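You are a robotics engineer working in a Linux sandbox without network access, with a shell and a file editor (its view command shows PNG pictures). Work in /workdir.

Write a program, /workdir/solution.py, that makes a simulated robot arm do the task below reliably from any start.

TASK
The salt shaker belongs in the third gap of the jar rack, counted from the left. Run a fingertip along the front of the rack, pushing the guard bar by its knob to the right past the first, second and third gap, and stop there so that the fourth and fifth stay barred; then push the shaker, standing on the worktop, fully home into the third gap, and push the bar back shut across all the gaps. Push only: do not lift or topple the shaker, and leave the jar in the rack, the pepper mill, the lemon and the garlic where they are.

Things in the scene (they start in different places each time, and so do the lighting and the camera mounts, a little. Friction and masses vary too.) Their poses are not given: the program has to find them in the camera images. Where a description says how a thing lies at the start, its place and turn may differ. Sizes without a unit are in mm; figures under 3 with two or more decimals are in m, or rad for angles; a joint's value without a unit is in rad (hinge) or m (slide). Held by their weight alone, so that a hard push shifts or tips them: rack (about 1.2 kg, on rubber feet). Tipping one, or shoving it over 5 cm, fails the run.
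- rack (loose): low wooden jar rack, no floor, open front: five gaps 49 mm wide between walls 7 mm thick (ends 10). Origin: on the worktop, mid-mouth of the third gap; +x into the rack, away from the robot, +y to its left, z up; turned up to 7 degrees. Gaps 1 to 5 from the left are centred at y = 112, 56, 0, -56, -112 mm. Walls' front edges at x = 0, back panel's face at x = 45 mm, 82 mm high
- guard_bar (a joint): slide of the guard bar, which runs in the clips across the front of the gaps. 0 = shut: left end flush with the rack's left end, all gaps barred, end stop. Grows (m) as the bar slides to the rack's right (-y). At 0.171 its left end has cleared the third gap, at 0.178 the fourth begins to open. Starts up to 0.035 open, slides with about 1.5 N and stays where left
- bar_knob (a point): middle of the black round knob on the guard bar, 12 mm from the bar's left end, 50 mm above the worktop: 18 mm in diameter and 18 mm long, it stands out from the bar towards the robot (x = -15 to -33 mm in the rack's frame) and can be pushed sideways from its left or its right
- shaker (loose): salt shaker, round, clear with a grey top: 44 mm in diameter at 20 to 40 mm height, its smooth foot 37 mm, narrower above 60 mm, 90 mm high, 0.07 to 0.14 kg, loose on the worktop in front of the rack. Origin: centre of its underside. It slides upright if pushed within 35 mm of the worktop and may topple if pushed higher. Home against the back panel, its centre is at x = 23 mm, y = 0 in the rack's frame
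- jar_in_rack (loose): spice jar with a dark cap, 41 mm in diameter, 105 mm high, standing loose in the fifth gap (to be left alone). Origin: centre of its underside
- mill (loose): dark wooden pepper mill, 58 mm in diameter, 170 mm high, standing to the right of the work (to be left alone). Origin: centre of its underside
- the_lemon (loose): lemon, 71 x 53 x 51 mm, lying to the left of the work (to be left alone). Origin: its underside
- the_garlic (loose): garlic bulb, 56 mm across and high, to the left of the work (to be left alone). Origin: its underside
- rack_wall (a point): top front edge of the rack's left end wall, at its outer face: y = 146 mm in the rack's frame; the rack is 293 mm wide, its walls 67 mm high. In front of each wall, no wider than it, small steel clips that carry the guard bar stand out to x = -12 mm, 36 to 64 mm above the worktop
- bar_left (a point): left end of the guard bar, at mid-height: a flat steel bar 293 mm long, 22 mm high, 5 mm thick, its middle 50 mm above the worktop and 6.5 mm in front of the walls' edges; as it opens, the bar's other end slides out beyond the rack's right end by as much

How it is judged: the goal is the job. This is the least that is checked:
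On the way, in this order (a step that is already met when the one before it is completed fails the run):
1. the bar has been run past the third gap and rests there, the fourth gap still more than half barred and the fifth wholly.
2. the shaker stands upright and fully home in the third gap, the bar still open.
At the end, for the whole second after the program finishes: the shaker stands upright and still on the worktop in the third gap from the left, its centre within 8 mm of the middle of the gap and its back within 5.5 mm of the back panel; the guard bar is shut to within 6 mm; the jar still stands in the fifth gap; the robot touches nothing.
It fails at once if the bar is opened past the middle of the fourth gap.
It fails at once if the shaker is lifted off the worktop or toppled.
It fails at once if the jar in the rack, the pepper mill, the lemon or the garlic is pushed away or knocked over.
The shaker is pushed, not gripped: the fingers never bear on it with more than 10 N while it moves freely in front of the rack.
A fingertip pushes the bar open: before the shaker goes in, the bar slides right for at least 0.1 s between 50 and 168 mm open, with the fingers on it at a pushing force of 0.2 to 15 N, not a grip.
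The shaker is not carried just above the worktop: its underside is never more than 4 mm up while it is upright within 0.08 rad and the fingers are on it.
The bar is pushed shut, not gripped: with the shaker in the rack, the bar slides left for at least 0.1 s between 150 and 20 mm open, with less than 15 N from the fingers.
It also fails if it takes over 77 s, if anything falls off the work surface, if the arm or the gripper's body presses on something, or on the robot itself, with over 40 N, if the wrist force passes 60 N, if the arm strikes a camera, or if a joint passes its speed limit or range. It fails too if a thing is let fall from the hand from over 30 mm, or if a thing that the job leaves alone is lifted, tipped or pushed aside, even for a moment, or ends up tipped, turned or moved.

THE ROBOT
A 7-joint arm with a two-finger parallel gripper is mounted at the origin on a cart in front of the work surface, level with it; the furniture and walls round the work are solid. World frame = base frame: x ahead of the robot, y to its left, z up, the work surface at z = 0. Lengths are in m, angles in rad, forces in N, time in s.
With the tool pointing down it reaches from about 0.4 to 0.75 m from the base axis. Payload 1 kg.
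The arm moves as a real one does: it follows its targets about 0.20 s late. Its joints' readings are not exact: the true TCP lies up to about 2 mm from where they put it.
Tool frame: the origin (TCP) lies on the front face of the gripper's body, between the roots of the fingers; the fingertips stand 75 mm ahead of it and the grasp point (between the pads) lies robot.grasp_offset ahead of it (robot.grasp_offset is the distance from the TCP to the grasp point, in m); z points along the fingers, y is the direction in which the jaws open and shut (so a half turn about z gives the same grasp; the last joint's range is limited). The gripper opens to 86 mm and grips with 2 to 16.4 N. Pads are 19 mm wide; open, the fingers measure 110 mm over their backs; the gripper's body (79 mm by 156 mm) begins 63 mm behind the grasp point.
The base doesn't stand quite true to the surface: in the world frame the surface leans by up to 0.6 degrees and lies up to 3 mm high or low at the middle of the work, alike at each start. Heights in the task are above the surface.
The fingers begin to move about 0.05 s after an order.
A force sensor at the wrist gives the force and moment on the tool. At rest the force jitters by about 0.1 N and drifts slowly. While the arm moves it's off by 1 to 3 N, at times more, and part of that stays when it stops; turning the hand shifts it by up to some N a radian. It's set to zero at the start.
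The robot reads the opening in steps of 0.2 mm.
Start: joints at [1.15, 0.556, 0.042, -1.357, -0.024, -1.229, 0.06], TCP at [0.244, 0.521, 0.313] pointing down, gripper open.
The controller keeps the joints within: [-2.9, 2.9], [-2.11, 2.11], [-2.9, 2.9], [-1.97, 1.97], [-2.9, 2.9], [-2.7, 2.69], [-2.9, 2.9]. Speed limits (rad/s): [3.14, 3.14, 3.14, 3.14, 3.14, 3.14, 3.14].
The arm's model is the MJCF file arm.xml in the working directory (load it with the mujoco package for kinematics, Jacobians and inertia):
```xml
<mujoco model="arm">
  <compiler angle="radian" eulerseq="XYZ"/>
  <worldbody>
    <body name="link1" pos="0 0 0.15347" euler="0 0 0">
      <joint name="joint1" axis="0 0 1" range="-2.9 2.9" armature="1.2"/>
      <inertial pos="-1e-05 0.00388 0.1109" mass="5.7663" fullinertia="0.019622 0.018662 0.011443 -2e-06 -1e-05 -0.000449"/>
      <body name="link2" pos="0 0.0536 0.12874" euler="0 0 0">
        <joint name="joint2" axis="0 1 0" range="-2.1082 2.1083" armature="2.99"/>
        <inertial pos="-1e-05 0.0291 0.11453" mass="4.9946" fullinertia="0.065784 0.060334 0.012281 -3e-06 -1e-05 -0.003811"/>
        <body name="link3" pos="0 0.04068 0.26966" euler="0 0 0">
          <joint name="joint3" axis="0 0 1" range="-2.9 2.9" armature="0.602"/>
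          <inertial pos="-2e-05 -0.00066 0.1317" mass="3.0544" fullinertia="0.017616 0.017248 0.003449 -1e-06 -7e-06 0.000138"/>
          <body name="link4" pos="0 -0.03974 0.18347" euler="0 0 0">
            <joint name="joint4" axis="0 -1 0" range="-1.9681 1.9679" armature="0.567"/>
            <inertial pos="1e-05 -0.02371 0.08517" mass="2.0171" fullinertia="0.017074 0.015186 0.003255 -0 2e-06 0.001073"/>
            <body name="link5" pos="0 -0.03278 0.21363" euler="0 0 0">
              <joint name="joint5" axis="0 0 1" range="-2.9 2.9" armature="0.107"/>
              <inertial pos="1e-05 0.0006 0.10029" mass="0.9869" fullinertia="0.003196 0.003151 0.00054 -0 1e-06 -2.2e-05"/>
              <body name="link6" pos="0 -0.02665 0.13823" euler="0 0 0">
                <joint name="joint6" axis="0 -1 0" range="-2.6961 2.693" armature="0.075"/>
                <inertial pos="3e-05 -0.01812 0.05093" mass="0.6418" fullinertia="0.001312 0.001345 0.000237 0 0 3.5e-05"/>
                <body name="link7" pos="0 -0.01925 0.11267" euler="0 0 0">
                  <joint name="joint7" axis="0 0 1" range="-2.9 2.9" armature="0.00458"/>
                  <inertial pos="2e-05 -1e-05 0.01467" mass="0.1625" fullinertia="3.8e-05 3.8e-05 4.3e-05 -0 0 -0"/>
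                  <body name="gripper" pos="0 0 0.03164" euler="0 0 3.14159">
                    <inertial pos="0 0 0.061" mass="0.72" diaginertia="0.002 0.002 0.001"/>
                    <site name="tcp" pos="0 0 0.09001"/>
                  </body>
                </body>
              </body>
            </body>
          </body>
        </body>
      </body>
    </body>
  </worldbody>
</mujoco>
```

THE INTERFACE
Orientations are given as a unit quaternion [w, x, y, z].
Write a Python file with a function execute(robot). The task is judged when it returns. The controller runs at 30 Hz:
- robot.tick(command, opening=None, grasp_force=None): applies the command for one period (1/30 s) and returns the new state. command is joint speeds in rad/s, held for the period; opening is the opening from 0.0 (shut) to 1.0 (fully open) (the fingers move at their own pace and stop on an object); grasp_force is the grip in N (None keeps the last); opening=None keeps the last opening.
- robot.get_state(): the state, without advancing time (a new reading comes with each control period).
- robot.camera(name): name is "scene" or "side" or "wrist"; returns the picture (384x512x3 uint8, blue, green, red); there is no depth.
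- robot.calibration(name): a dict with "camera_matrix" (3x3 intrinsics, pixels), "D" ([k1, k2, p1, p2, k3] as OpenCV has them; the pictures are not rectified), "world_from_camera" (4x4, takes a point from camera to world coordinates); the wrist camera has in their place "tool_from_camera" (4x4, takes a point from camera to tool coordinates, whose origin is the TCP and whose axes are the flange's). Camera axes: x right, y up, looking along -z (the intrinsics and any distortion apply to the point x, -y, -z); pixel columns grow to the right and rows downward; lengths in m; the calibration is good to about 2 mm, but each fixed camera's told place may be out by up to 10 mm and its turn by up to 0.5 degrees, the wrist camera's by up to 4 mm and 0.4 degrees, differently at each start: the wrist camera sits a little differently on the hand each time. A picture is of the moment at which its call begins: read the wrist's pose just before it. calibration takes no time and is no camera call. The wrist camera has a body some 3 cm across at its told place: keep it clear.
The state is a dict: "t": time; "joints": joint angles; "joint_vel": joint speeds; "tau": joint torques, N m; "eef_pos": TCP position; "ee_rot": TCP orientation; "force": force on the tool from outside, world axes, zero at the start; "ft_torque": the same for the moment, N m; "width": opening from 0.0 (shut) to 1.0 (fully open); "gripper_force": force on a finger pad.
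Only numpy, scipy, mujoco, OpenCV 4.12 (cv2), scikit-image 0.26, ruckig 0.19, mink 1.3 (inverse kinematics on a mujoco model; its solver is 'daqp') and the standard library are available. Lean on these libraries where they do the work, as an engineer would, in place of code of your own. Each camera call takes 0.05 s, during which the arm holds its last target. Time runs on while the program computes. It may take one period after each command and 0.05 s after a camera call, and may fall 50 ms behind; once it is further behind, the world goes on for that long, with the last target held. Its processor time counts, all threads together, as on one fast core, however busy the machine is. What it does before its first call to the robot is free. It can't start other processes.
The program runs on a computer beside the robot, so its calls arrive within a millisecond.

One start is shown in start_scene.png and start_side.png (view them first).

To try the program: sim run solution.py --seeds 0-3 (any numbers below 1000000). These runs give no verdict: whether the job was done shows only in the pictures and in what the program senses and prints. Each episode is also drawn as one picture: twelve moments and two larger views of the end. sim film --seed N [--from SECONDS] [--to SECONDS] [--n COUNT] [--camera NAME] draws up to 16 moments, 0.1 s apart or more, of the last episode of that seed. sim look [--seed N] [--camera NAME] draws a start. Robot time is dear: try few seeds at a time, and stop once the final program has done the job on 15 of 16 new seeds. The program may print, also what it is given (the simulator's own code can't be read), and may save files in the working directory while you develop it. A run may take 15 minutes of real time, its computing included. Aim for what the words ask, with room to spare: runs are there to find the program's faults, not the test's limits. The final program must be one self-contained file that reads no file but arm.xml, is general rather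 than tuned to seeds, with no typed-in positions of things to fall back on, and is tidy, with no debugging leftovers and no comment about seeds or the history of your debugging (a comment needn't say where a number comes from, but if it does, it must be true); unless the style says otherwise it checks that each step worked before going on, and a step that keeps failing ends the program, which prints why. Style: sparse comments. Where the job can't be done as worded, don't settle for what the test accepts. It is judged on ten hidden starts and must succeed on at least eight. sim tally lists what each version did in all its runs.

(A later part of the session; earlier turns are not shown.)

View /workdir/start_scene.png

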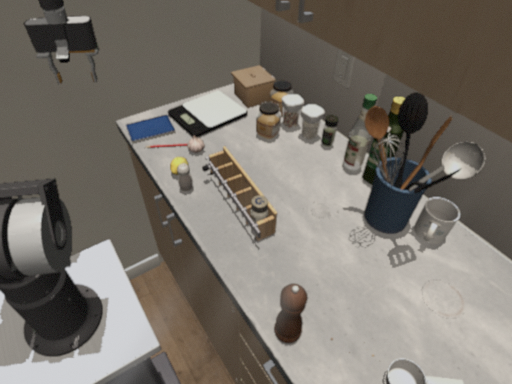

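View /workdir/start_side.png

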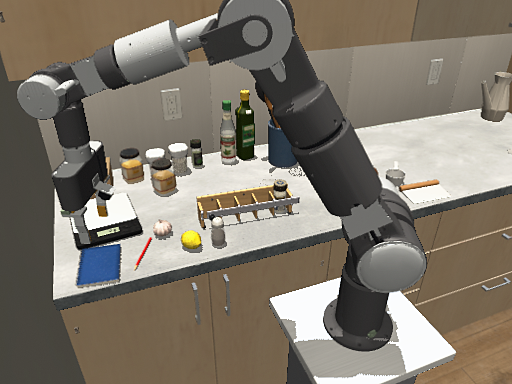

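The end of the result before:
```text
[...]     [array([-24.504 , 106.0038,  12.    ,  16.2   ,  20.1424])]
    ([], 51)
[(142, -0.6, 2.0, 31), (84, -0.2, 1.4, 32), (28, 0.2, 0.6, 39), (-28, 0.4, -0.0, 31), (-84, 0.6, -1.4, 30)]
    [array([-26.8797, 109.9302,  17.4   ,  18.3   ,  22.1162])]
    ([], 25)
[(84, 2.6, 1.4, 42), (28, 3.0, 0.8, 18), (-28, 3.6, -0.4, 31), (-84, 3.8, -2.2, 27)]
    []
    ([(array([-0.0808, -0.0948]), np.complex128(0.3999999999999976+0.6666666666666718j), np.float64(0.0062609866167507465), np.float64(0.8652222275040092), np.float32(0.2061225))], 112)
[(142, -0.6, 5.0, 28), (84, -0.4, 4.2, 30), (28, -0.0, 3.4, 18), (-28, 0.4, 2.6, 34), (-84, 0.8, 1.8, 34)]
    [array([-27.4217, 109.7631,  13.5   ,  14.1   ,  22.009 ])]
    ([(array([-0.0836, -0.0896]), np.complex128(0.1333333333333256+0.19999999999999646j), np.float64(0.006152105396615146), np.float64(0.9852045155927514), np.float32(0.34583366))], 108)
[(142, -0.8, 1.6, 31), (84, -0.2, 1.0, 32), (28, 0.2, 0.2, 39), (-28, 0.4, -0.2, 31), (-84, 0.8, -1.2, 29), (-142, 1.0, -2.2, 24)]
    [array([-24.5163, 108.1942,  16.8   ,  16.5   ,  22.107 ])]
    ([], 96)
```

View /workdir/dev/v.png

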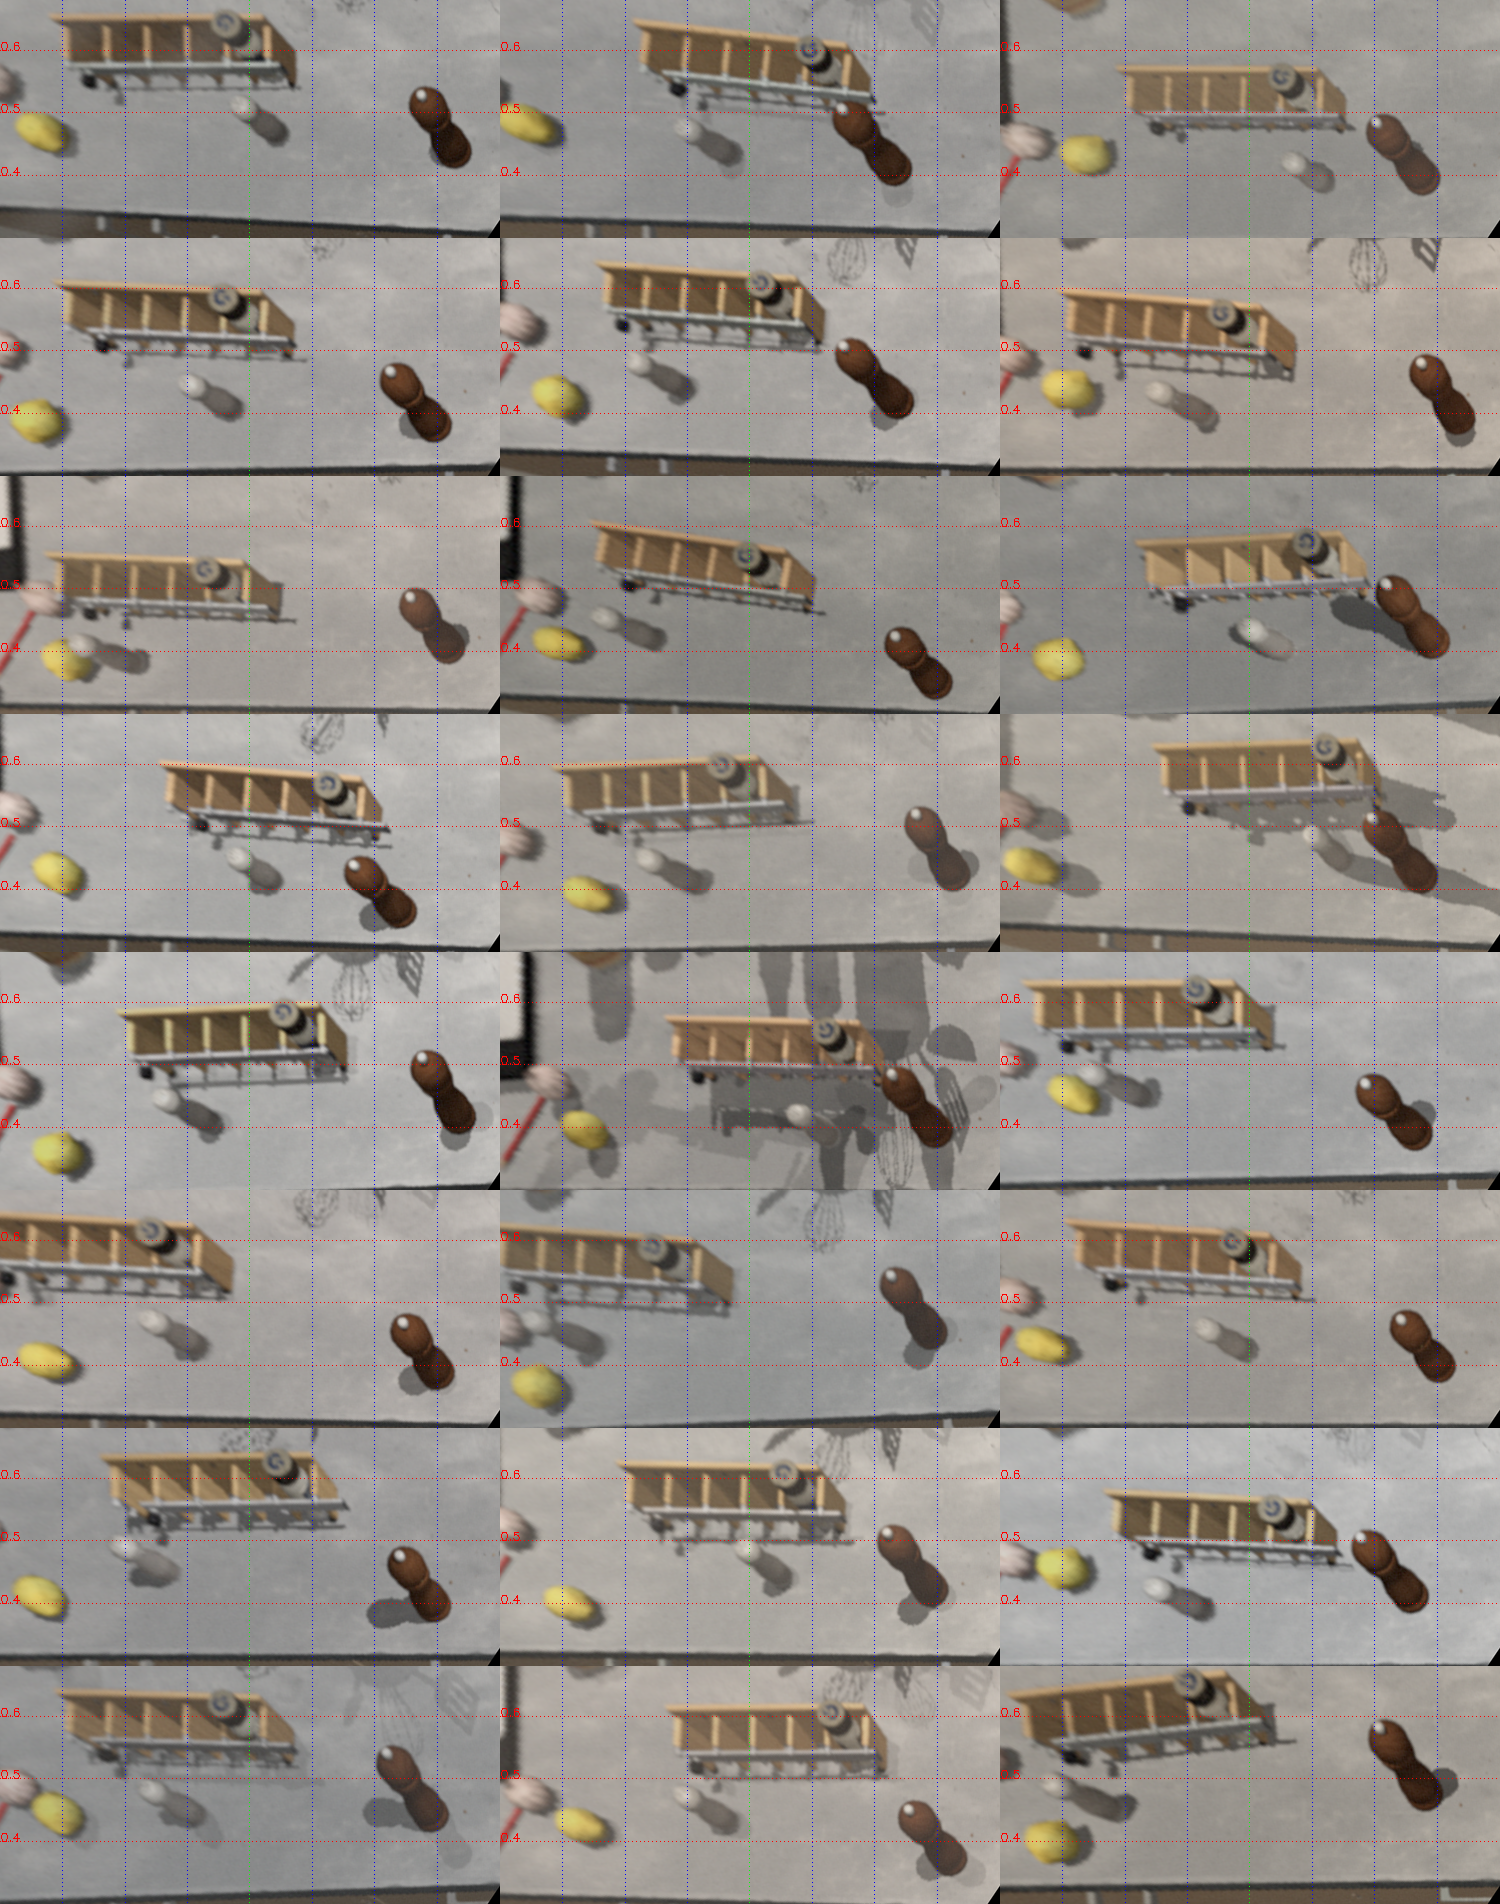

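```bash
cd /workdir; cat > solution.py <<'E'
"""Slide the rack's guard bar open, push the salt shaker into the third gap, slide the bar shut.

Lengths are in m. A pose is (fingertip x, y, z, heading of the camera side, outward lean).
"""
from itertools import product

import cv2
import mink
import mujoco
import numpy as np
import ruckig
from scipy.ndimage import gaussian_filter1d, uniform_filter1d
from scipy.optimize import least_squares
from scipy.spatial.transform import Rotation

cv2.setNumThreads(1)

DT = 1 / 30
TIME_LIMIT = 76.0
ELBOW_OUT = -1.15  # joint 3; with the elbow out to the left the hand reaches nearer the base

FINGER_LENGTH = 0.075
FINGER_THICK = 0.0085
PAD_HALF_WIDTH = 0.0095
STROKE = 0.086
CRADLE = 0.015  # opening at which the fingers' two edges steer the shaker and still fit the gap

# Rack frame.
WALLS_Y = np.array([0.1415, 0.084, 0.028, -0.028, -0.084, -0.1415])
WALLS_THICK = np.array([0.010, 0.007, 0.007, 0.007, 0.007, 0.010])
WALL_TOP = 0.067
KNOB_X, KNOB_Y_SHUT, KNOB_Z, KNOB_R = -0.024, 0.1345, 0.050, 0.009
BAR_OPEN = 0.1745
SHAKER_R, SHAKER_TOP, HOLE_RING = 0.022, 0.090, 0.0061
HOME_X, MOUTH_X, LANE_X = 0.023, -0.042, -0.075

KNOB_PUSH_X, KNOB_PUSH_Z = -0.027, 0.043
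SHAKER_PUSH_Z = 0.026
CLEAR_Z = 0.112
STANDOFF = 0.007


class Failure(Exception):
    pass


def transform(position=(0, 0, 0), rotvec=(0, 0, 0)):
    T = np.eye(4)
    T[:3, :3], T[:3, 3] = Rotation.from_rotvec(rotvec).as_matrix(), position
    return T


def apply(T, point):
    return T[:3, :3] @ point + T[:3, 3]


def tool_frame(pose):
    rot = Rotation.from_euler("xzy", [np.pi, pose[3], -pose[4]])
    return transform(pose[:3] - rot.apply([0, 0, FINGER_LENGTH]), rot.as_rotvec())


def profile(speed, accel):
    """Jerk-limited progress from 0 to 1, one value per control period."""
    inp, traj = ruckig.InputParameter(1), ruckig.Trajectory(1)
    inp.current_position, inp.target_position = [0.0], [1.0]
    inp.max_velocity, inp.max_acceleration, inp.max_jerk = [speed], [accel], [8 * accel]
    ruckig.Ruckig(1).calculate(inp, traj)
    return [traj.at_time(min(t, traj.duration))[0][0] for t in np.arange(DT, traj.duration + DT, DT)]


class Arm:
    def __init__(self, robot):
        model = mujoco.MjModel.from_xml_path("arm.xml")
        self.config = mink.Configuration(model)
        self.task = mink.FrameTask("tcp", "site", position_cost=1.0, orientation_cost=0.1)
        self.posture = mink.PostureTask(model, cost=[0, 0, 0.02, 0, 0, 0, 0])
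        self.posture.set_target(np.array([0, 0, ELBOW_OUT, 0, 0, 0, 0]))
        self.limits = [mink.ConfigurationLimit(model, min_distance_from_limits=0.02)]
        self.robot = robot
        self.state = robot.get_state()
        self.q = np.array(self.state["joints"])
        self.pose = None
        self.sag = np.zeros(5)
        self.gap = 0.0

    def solve(self, pose, steps):
        self.config.update(self.q)
        self.task.set_target(mink.SE3.from_matrix(tool_frame(pose)))
        for _ in range(steps):
            v = mink.solve_ik(self.config, [self.task, self.posture], 1.0, "daqp", damping=1e-5, limits=self.limits)
            self.config.integrate_inplace(v, 0.2 / max(np.abs(v).max(), 0.2))
        error = self.task.compute_error(self.config)
        if np.linalg.norm(error[:3]) > 0.003 or np.linalg.norm(error[3:]) > 0.06:
            raise Failure(f"cannot reach {np.round(pose, 3)}")
        return self.config.q

    def tick(self, q):
        if self.state["t"] > TIME_LIMIT:
            raise Failure("out of time")
        self.state = self.robot.tick((q - self.q) / DT, opening=self.gap / STROKE)
        self.q = q

    def tool(self):
        return transform(self.state["eef_pos"], Rotation.from_quat(np.roll(self.state["ee_rot"], -1)).as_rotvec())

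    def wait(self, seconds):
        for _ in range(round(seconds / DT)):
            self.tick(self.q)

    def settle(self):
        """Come to rest and note the offset from the target, which later moves make up for."""
        self.wait(0.45)
        self.sag[:3] = apply(self.tool(), [0, 0, FINGER_LENGTH]) - self.pose[:3]

    def await_fingers(self):
        for _ in range(round(2.5 / DT)):
            if abs(self.state["width"] * STROKE - self.gap) < 0.0015:
                return
            self.tick(self.q)
        raise Failure("the fingers are blocked")

    def swing(self, pose):
        """Move in joint space."""
        self.pose = np.array(pose, float)
        start, delta = self.q, self.solve(self.pose, 30) - self.q
        span = np.abs(delta).max()
        for s in profile(1.0 / span, 2.0 / span):
            self.tick(start + s * delta)

    def move(self, pose, speed, max_force):
        """Move in a straight line; stop and return False if the force changes by max_force."""
        start, delta = self.pose, pose - self.sag - self.pose
        length, turn = (max(np.linalg.norm(part), 1e-4) for part in (delta[:3], delta[3:]))
        rest = np.array(self.state["force"])
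        for s in profile(min(speed / length, 1.6 / turn), min(0.6 / length, 4.0 / turn)):
            self.pose = start + s * delta
            self.tick(self.solve(self.pose, 3))
            if np.linalg.norm(self.state["force"] - rest) > max_force:
                return False
        return True


class View:
    """A wrist picture and the tool pose it was taken from."""

    def __init__(self, tool, image):
        blue, green, red = cv2.split(image.astype(np.float32))
        self.grey = (blue + green + red) / 3
        self.wood = red - blue
        self.tool = tool


class Vision:
    """Measures things in the rack frame, and keeps that frame and the camera's mount."""

    def __init__(self, calibration):
        self.K = np.array(calibration["camera_matrix"])
        self.D = np.array(calibration["D"])
        self.mount = np.array(calibration["tool_from_camera"]) @ np.diag([1.0, -1, -1, 1])
        self.rack = np.eye(4)

    def camera_from_rack(self, view):
        return np.linalg.inv(view.tool @ self.mount) @ self.rack

    def plan(self, view, channel, x_range, y_range, z, step):
        """Resample a picture on a level plane: rows along x, columns along y."""
        xs, ys = (np.arange(lo, hi + step / 2, step) for lo, hi in (x_range, y_range))
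        grid = np.array([[0, step, xs[0]], [step, 0, ys[0]], [0, 0, z], [0, 0, 1]])
        H = np.linalg.inv(self.camera_from_rack(view)[:3] @ grid)
        u, v = cv2.initUndistortRectifyMap(self.K, self.D, H, np.eye(3), (len(ys), len(xs)), cv2.CV_32FC1)
        seen = (u >= 0) & (v >= 0) & (u < channel.shape[1] - 1) & (v < channel.shape[0] - 1)
        return cv2.remap(channel, u, v, cv2.INTER_LINEAR, borderMode=cv2.BORDER_REPLICATE), xs, ys, seen

    def find_rack(self, view):
        """Set the rack frame roughly by matching the comb of its wall tops; False if it is not in view."""
        step, matches = 0.002, []
        cx, cy = np.meshgrid(np.arange(-0.012, 0.075, step), np.arange(-0.17, 0.17, step), indexing="ij")
        walls = (np.abs(cy[..., None] - WALLS_Y) < WALLS_THICK / 2).any(axis=2) & (cx > 0) & (cx < 0.05)
        back = (np.abs(cx - 0.053) < 0.005) & (np.abs(cy) < 0.152)
        comb = cv2.GaussianBlur((walls | back).astype(np.float32), (0, 0), 0.8)
        for yaw in np.radians(np.arange(-10.5, 11, 1.5)):
            self.rack = transform([*view.tool[:2, 3], 0], [0, 0, yaw])
            plan, xs, ys, _ = self.plan(view, view.wood, (-0.05, 0.30), (-0.36, 0.36), WALL_TOP, step)
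            _, score, _, (j, i) = cv2.minMaxLoc(cv2.matchTemplate(plan, comb, cv2.TM_CCOEFF_NORMED))
            matches.append((score, self.rack @ transform([xs[i] - cx[0, 0], ys[j] - cy[0, 0], 0])))
        score, self.rack = max(matches, key=lambda match: match[0])
        return score > 0.6

    def wall_tips(self, view):
        """The top front ends of the visible walls, as (where it belongs, where it is seen)."""
        step, tips = 0.0002, []
        for y, thick in zip(WALLS_Y, WALLS_THICK):
            plan, xs, ys, seen = self.plan(view, view.wood, (-0.011, 0.023), (y - 0.018, y + 0.018), WALL_TOP, step)
            if not seen.all():
                continue
            along, across = np.gradient(cv2.GaussianBlur(plan, (0, 0), 3.5), step * 1000)
            half, reach = round(thick / 2 / step), round(0.005 / step)
            sides = np.roll(cv2.blur(across, (1, 2 * reach + 1)), -reach - 5, axis=0)
            edges = [np.roll(sides, half, axis=1), -np.roll(sides, -half, axis=1), cv2.blur(along, (half | 1, 1))]
            # High only where both sides and the end of a wall show together.
            score = np.cbrt(np.prod(np.maximum(edges, 0), axis=0))
            score[xs > 0.011] = 0
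            score[:, np.abs(ys - y) > 0.011] = 0
            _, strength, _, (j, i) = cv2.minMaxLoc(score)
            if strength > 8:
                tips.append((np.array([0, y, WALL_TOP]), np.array([xs[i], ys[j], WALL_TOP])))
        return tips

    def bar(self, view):
        """How far the bar is open, from the two sides of its black knob; None if that is not seen."""
        step = 0.0002
        plan, _, ys, seen = self.plan(view, view.grey, (KNOB_X - 0.004, KNOB_X + 0.004), (-0.09, 0.17), KNOB_Z, step)
        shade = np.log(plan + 15).mean(axis=0)
        reach = round(0.016 / step)
        usable = uniform_filter1d(seen.all(axis=0) * 1.0, 2 * reach + 1, mode="constant") > 0.999
        if not usable.any():
            return None
        middle = np.argmin(np.where(usable, uniform_filter1d(shade, reach), np.inf))
        slope = gaussian_filter1d(shade, 2, order=1)
        right = middle - reach + np.argmin(slope[middle - reach:middle])
        left = middle + np.argmax(slope[middle:middle + reach])
        if not 0.015 < ys[left] - ys[right] < 0.024:
            return None
        if min(shade[middle - reach], shade[middle + reach]) - np.median(shade[right:left]) < 0.3:
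            return None
        return KNOB_Y_SHUT - (ys[left] + ys[right]) / 2

    def shaker(self, view, x_range, y_range):
        """The middle of the shaker's cap, from its ring of six holes round a seventh; None if not seen."""
        step, window = 0.0004, np.ones((9, 9), np.uint8)
        plan, xs, ys, seen = self.plan(view, view.grey, x_range, y_range, SHAKER_TOP, step)
        plan = cv2.GaussianBlur(plan, (0, 0), 1.0)
        around = cv2.morphologyEx(plan, cv2.MORPH_CLOSE, window)
        depth = (around - plan) / (around + 30)
        peaks = (depth == cv2.dilate(depth, window)) & (depth > 0.07) & (around > 60) & seen
        holes = np.argwhere(peaks) * step + [xs[0], ys[0]]
        best, best_score = None, 3.8
        for hole in holes:
            offsets = (holes - hole) @ [1, 1j]
            ring = offsets[np.abs(np.abs(offsets) - HOLE_RING) < 0.0015]
            strays = np.sum(np.abs(offsets) < 1.5 * HOLE_RING) - len(ring) - 1
            score = abs(np.sum((ring / np.abs(ring)) ** 6)) - strays
            if len(ring) >= 5 and score > best_score:
                best, best_score = hole, score
        return best

    def calibrate(self, views, caps):
        """Fit the rack frame, the camera's mount and the shaker's place to views with the hand turned."""
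        sightings = [(view, *tip) for view in views for tip in self.wall_tips(view)]
        if len(sightings) < 3 * len(views):
            raise Failure("too few of the rack's walls can be made out")
        sightings += [(view, None, np.r_[cap, SHAKER_TOP]) for view, cap in caps]
        rays = np.array([apply(self.camera_from_rack(view), seen) for view, _, seen in sightings])
        tool_from_world = [np.linalg.inv(view.tool) for view, _, _ in sightings]
        spread = np.array([0.02, 0.02, 0.002, 0.005, 0.005, 0.05] + [0.002] * 3 + [0.004] * 3 + [0.02] * 2)

        def unpack(p):
            p = p * spread
            return self.rack @ transform(p[:3], p[3:6]), self.mount @ transform(p[6:9], p[9:12]), caps[0][1] + p[12:]

        def pixel_errors(p):
            rack, mount, cap = unpack(p)
            camera_from_tool = np.linalg.inv(mount)
            points = np.array([apply(camera_from_tool @ T @ rack, np.r_[cap, SHAKER_TOP] if known is None else known)
                               for T, (_, known, _) in zip(tool_from_world, sightings)])
            return self.K[0, 0] * (points[:, :2] / points[:, 2:] - rays[:, :2] / rays[:, 2:]).ravel()

        fit = least_squares(lambda p: np.r_[2 * pixel_errors(p), p], np.zeros(len(spread)), loss="soft_l1", ftol=1e-4)
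        if np.median(np.abs(pixel_errors(fit.x))) > 1.5:
            raise Failure("the views of the rack disagree")
        self.rack, self.mount, shaker = unpack(fit.x)
        return shaker

    def track_rack(self, view):
        """Shift the rack frame onto the walls seen in this view."""
        shifts = np.array([seen - known for known, seen in self.wall_tips(view)])
        if len(shifts) >= 2:
            agreeing = shifts[np.linalg.norm(shifts - np.median(shifts, axis=0), axis=1) < 0.001]
            if len(agreeing) >= 2:
                self.rack = self.rack @ transform(agreeing.mean(axis=0))


class Job:
    def __init__(self, robot):
        self.robot = robot
        self.arm = Arm(robot)
        self.vision = Vision(robot.calibration("wrist"))
        self.tip = None
        self.heading = 0.0
        self.shaker = None
        self.bar = 0.0

    def try_go(self, x, y, z, heading=0.0, lean=0.0, speed=0.25, max_force=14.0):
        """Move the fingertip, in the rack frame; False if it met something."""
        rack = self.vision.rack
        self.tip, self.heading = np.array([x, y, z]), heading
        pose = np.r_[apply(rack, self.tip), heading + np.arctan2(rack[1, 0], rack[0, 0]), lean]
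        return self.arm.move(pose, speed, max_force)

    def go(self, *pose, **options):
        if not self.try_go(*pose, **options):
            raise Failure(f"the hand met something on its way to {np.round(pose[:3], 3)} in the rack frame")

    def rise(self, z=CLEAR_Z):
        if self.tip[2] < z:
            self.go(*self.tip[:2], z, self.heading)

    def snap(self):
        self.arm.settle()
        return View(self.arm.tool(), self.robot.camera("wrist"))

    def measure(self, name, detect, x, y):
        """Look for a thing from where the hand is, then from a few places above (x, y)."""
        for place in [None, *product([x], [y, y + 0.03, y - 0.03], [CLEAR_Z])]:
            if place:
                self.rise()
                self.go(*place)
            view = self.snap()
            self.vision.track_rack(view)
            found = detect(view)
            if found is not None:
                return found
        raise Failure(f"cannot see the {name}")

    def measure_bar(self):
        self.bar = self.measure("bar's knob", self.vision.bar, KNOB_PUSH_X - 0.01, KNOB_Y_SHUT - self.bar)

    def shaker_near(self, view, x, y):
        return self.vision.shaker(view, (x - 0.07, x + 0.05), (y - 0.08, y + 0.08))

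    def measure_shaker(self, x, y):
        self.shaker = self.measure("shaker", lambda view: self.shaker_near(view, x, y), x - 0.025, y)

    def survey(self):
        for y in (0.08, 0.25, -0.10):
            self.arm.swing([0.45, y, 0.29, 0, 0.35])
            if self.vision.find_rack(self.snap()):
                self.go(-0.06, 0, 0.19, lean=0.2)
                views = [self.snap()]
                if self.vision.find_rack(views[0]):
                    break
        else:
            raise Failure("cannot find the rack")
        caps = []
        for y, heading in ((0, -1.4), (0, 1.4), (0.05, 0.7), (-0.05, -0.7)):
            self.go(-0.028, y, 0.14, heading)
            views.append(self.snap())
            cap = self.vision.shaker(views[-1], (-0.16, -0.03), (-0.19, 0.19))
            if cap is not None:
                caps.append((views[-1], cap))
            if caps and len(views) >= 3:
                self.shaker = self.vision.calibrate(views, caps)
                return
        raise Failure("cannot find the shaker")

    def press(self, x, y, z):
        """Creep towards a point just beyond a stop, until the stop is felt."""
        self.arm.wait(0.3)
        self.try_go(x, y, z, speed=0.006, max_force=3.5)

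    def slide_bar(self, goal):
        """Push the knob with the back of a fingertip, then look where the bar has come to."""
        side = np.sign(goal - self.bar)
        start, end = (KNOB_Y_SHUT - bar + side * (KNOB_R + FINGER_THICK) for bar in (self.bar, goal))
        self.go(KNOB_PUSH_X, start + side * STANDOFF, CLEAR_Z)
        self.arm.await_fingers()
        self.go(KNOB_PUSH_X, start + side * STANDOFF, KNOB_PUSH_Z, speed=0.12)
        if goal > 0:
            self.go(KNOB_PUSH_X, end, KNOB_PUSH_Z, speed=0.06)
            self.arm.wait(0.3)
        else:
            self.go(KNOB_PUSH_X, end - 0.004, KNOB_PUSH_Z, speed=0.06)
            self.press(KNOB_PUSH_X, end + 0.003, KNOB_PUSH_Z)
        self.go(KNOB_PUSH_X, end + side * STANDOFF, KNOB_PUSH_Z)
        self.rise()
        self.measure_bar()

    def open_bar(self):
        self.go(KNOB_PUSH_X, KNOB_Y_SHUT, CLEAR_Z)
        self.measure_bar()
        aim = BAR_OPEN
        for _ in range(3):
            self.slide_bar(aim)
            if abs(self.bar - BAR_OPEN) < 0.002:
                return
            aim = BAR_OPEN + np.clip(aim - self.bar, 0, 0.004)
        raise Failure(f"the bar stays at {self.bar * 1000:.0f} mm, not just past the third gap")

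    def line_up_shaker(self):
        """With the hand wide open, push the shaker sideways with one pad until it faces the gap."""
        self.arm.gap = STROKE
        self.go(self.shaker[0] - 0.01, self.shaker[1], CLEAR_Z)
        self.arm.await_fingers()
        self.measure_shaker(*self.shaker)
        lead = STROKE / 2 - SHAKER_R
        for _ in range(6):
            x, y = self.shaker
            if abs(y) < 0.004:
                return
            slant = np.clip(np.arctan2(LANE_X - x, abs(y) + 0.02), -0.2, 0.2)
            direction = np.array([np.sin(slant), -np.sign(y) * np.cos(slant)])
            heading = slant * np.sign(y)
            goal = self.shaker + direction * abs(y) / np.cos(slant) / np.ceil(abs(y) / 0.06)
            start, end = self.shaker + direction * (lead - STANDOFF), goal + direction * lead
            self.go(*start, self.tip[2], heading)
            self.go(*start, SHAKER_PUSH_Z, heading, speed=0.12)
            self.go(*end, SHAKER_PUSH_Z, heading, speed=0.04)
            self.arm.wait(0.2)
            self.go(*goal, SHAKER_PUSH_Z, heading)
            self.rise(0.07)
            self.measure_shaker(*goal)
        raise Failure("the shaker will not line up with the third gap")

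    def push_shaker_home(self):
        """Push the shaker from behind, steered by the edges of the slightly parted fingers."""
        trail = PAD_HALF_WIDTH + np.sqrt(SHAKER_R ** 2 - (CRADLE / 2) ** 2)
        for _ in range(3):
            x, y = self.shaker
            self.rise()
            self.go(x - trail - STANDOFF, y, CLEAR_Z)
            self.arm.gap = CRADLE
            self.arm.await_fingers()
            self.go(x - trail - STANDOFF, y, SHAKER_PUSH_Z, speed=0.12)
            self.arm.settle()
            line = 0.0
            if x < MOUTH_X:
                self.go(MOUTH_X - trail, 0, SHAKER_PUSH_Z, speed=0.035)
                view = self.snap()
                self.vision.track_rack(view)
                at_mouth = self.shaker_near(view, MOUTH_X, 0)
                if at_mouth is not None:
                    line = -np.clip(at_mouth[1], -0.002, 0.002)
                self.go(MOUTH_X + 0.012 - trail, line, SHAKER_PUSH_Z, speed=0.035)
            if self.try_go(HOME_X - trail - 0.005, line, SHAKER_PUSH_Z, speed=0.025, max_force=6.0):
                self.press(HOME_X - trail + 0.003, line, SHAKER_PUSH_Z)
            reached = apply(np.linalg.inv(self.vision.rack), self.arm.pose[:3])[0]
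            self.go(reached - 0.018, line, SHAKER_PUSH_Z)
            self.rise()
            self.measure_shaker(reached + trail, 0)
            if self.shaker_is_home():
                return
        raise Failure(f"the shaker stays at {np.round(self.shaker * 1000)} mm, short of home")

    def shaker_is_home(self):
        return self.shaker[0] > HOME_X - 0.003 and abs(self.shaker[1]) < 0.006

    def shut_bar(self):
        self.arm.gap = 0.0
        self.measure_bar()
        for _ in range(3):
            self.slide_bar(0.0)
            if self.bar < 0.0025:
                return
        raise Failure(f"the bar stays {self.bar * 1000:.0f} mm open")

    def final_check(self):
        self.go(KNOB_PUSH_X, 0.04, CLEAR_Z)
        self.measure_shaker(HOME_X, 0)
        if not self.shaker_is_home():
            raise Failure("the shaker is no longer home")

    def run(self):
        self.survey()
        for step in (self.open_bar, self.line_up_shaker, self.push_shaker_home, self.shut_bar, self.final_check):
            step()
            x, y = self.shaker * 1000
            print(f"{self.arm.state['t']:4.1f} s {step.__name__}: "
                  f"bar {self.bar * 1000:.1f} mm open, shaker at ({x:.1f}, {y:.1f}) mm")


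def execute(robot):
    try:
        Job(robot).run()
        print("Done.")
    except Failure as reason:
        print(f"Stopped: {reason}.")
E
cat > dev/wrap.py <<'E'

import pickle
_execute=execute
class _Rec:
    def __init__(s,r): s.r=r; s.log=[]; s.pics=[]; s.job=None
    def __getattr__(s,n): return getattr(s.r,n)
    def tick(s,*a,**k):
        st=s.r.tick(*a,**k); j=_J[0]; s.log.append((st,j.arm.pose.copy(),j.vision.rack.copy())); return st
    def camera(s,n):
        j=_J[0]; im=s.r.camera(n); s.pics.append(dict(t=j.arm.state['t'],T=j.arm.tool(),im=im,rack=j.vision.rack.copy(),mount=j.vision.mount.copy(),scene=s.r.camera('scene'))); return im
_J=[]
_i=Job.__init__
def _init(s,r): _J[:]=[s]; _i(s,r)
Job.__init__=_init
def _spy(name,fmt):
    f=getattr(Vision,name)
    def g(s,*a):
        r0,m0=s.rack.copy(),s.mount.copy(); r=f(s,*a); print(f"   {_J[0].arm.state['t']:.1f}",name,fmt(s,r,r0,m0)); return r
    setattr(Vision,name,g)
_mm=lambda s,r,*_: None if r is None else np.round(np.array(r)*1e3,1)
_rv=lambda T:np.r_[T[:3,3]*1e3,np.degrees(Rotation.from_matrix(T[:3,:3]).as_rotvec())].round(2)
_spy('bar',_mm);_spy('shaker',_mm)
_spy('track_rack',lambda s,r,r0,m0:((s.rack-r0)[:2,3]*1e3).round(1))
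_spy('calibrate',lambda s,r,r0,m0:f"{_mm(s,r)} rack {_rv(s.rack)} mount {_rv(np.linalg.inv(m0)@s.mount)}")
def execute(robot):
    np.set_printoptions(suppress=True,linewidth=200)
    r=_Rec(robot)
    try: _execute(r)
    finally:
        tag=int(abs(robot.calibration('scene')['world_from_camera'][0,3])*1e6); print('tag',tag)
        pickle.dump(({n:robot.calibration(n) for n in('wrist','scene')},r.log,r.pics),open(f'dev/r_{tag}.pkl','wb'))
E
python3 - <<'E'
import numpy as np
def plane(f,c,T,a,b):
    T=np.array(T);r=[T[:,:3]@[(p[0]-c[0])/f,-(p[1]-c[1])/f,-1] for p in(a,b)];n=np.cross(*r);return n,n@T[:,3]
n1,d1=plane(361.45,(248.3,190.9),[[0.8361,0.4032,-0.372,0.1303],[-0.5477,0.5763,-0.6065,-0.5293],[-0.0301,0.7108,0.7027,0.7137]],(258,2),(511,143))
n2,d2=plane(425.4,(256.6,192.7),[[-0.4008,0.4892,-0.7746,-0.5537],[-0.9161,-0.2271,0.3306,0.464],[-0.0142,0.8421,0.5391,0.78]],(5,62),(414,28))
print('cabinet edge',np.linalg.solve([n1,n2,[0,1,0]],[d1,d2,0]))
E
cat solution.py dev/wrap.py > dev/run.py; sim run dev/run.py --seeds 5
```

```text
cabinet edge [0.48860303 0.         0.51713961]
seed 5: ran (56.4 s, 0.1 s of it while the program computed)
  peaks (forces smoothed over 0.04 s; joint_speed as a share of its limit): {'wrist_N': 4.53, 'joint_speed': 0.6}
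  printed:
       6.0 shaker None
       8.9 shaker [-95.2 125.2]
       8.9 calibrate [-94.2 120.3] rack [503.45 -29.21  -0.3   -0.24   0.01  -3.19] mount [-0.52  2.68  0.03 -0.04 -0.25 -0.04]
       10.9 track_rack [-0.4  0.2]
       10.9 bar 23.8
       17.0 track_rack [ 0.3 -0.1]
       17.0 bar 174.4
    17.0 s open_bar: bar 174.4 mm open, shaker at (-94.2, 120.3) mm
       18.7 track_rack [0. 0.]
       18.7 shaker [-94.6 119.5]
       24.2 track_rack [0. 0.]
       24.2 shaker [-97.   61.7]
       28.5 track_rack [0. 0.]
       28.5 shaker [-83.9  33.3]
       32.9 track_rack [0. 0.]
       32.9 shaker [-78.8   1.2]
    32.9 s line_up_shaker: bar 174.4 mm open, shaker at (-78.8, 1.2) mm
       38.3 track_rack [0. 0.]
       38.3 shaker [-44.   -1.2]
       44.6 track_rack [-0.   0.1]
       44.6 shaker [23.4 -0.8]
    44.6 s push_shaker_home: bar 174.4 mm open, shaker at (23.4, -0.8) mm
       45.2 track_rack [-0. -0.]
       45.2 bar 174.5
       53.5 track_rack [-0.2  0.2]
       53.5 bar -0.4
    53.5 s shut_bar: bar -0.4 mm open, shaker at (23.4, -0.8) mm
       54.9 track_rack [ 0.1 -0.2]
       54.9 shaker [23.4 -1.2]
    54.9 s final_check: bar -0.4 mm open, shaker at (23.4, -1.2) mm
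    Done.
    tag 139113
seed 5 drawn, picture: /workdir/pics/film_4_5.png
1 run
```

View /workdir/pics/film_4_5.png

```bash
cd /workdir; cat > dev/show.py <<'E'
import sys,pickle,cv2,numpy as np
from scipy.spatial.transform import Rotation as R
c,log,pics=pickle.load(open(f'dev/r_{sys.argv[1]}.pkl','rb'))
r=[cv2.putText(cv2.resize(p['im'],(384,288)),f"{p['t']:.1f}",(5,20),0,.6,(0,0,255),2) for p in pics]
while len(r)%4:r.append(r[0]*0)
g=np.full((400,1536,3),255,'u1');t=np.array([s['t'] for s,_,_ in log]);F=np.array([s['force'] for s,_,_ in log])
for k in range(-8,9,2): cv2.line(g,(0,200-k*22),(1536,200-k*22),(220,)*3);cv2.putText(g,str(k),(0,200-k*22),0,.4,(0,0,0))
for k in range(0,77,5): cv2.line(g,(k*22,0),(k*22,400),(220,)*3);cv2.putText(g,str(k),(k*22,395),0,.4,(0,0,0))
for i,col in enumerate([(0,0,255),(0,160,0),(255,0,0)]): cv2.polylines(g,[np.c_[t*22,200-F[:,i]*22].astype('i4')],False,col)
cv2.imwrite('dev/v.png',np.vstack([np.hstack(r[i:i+4]) for i in range(0,len(r),4)]+[g]))
E
python3 dev/show.py 139113
```

View /workdir/dev/v.png

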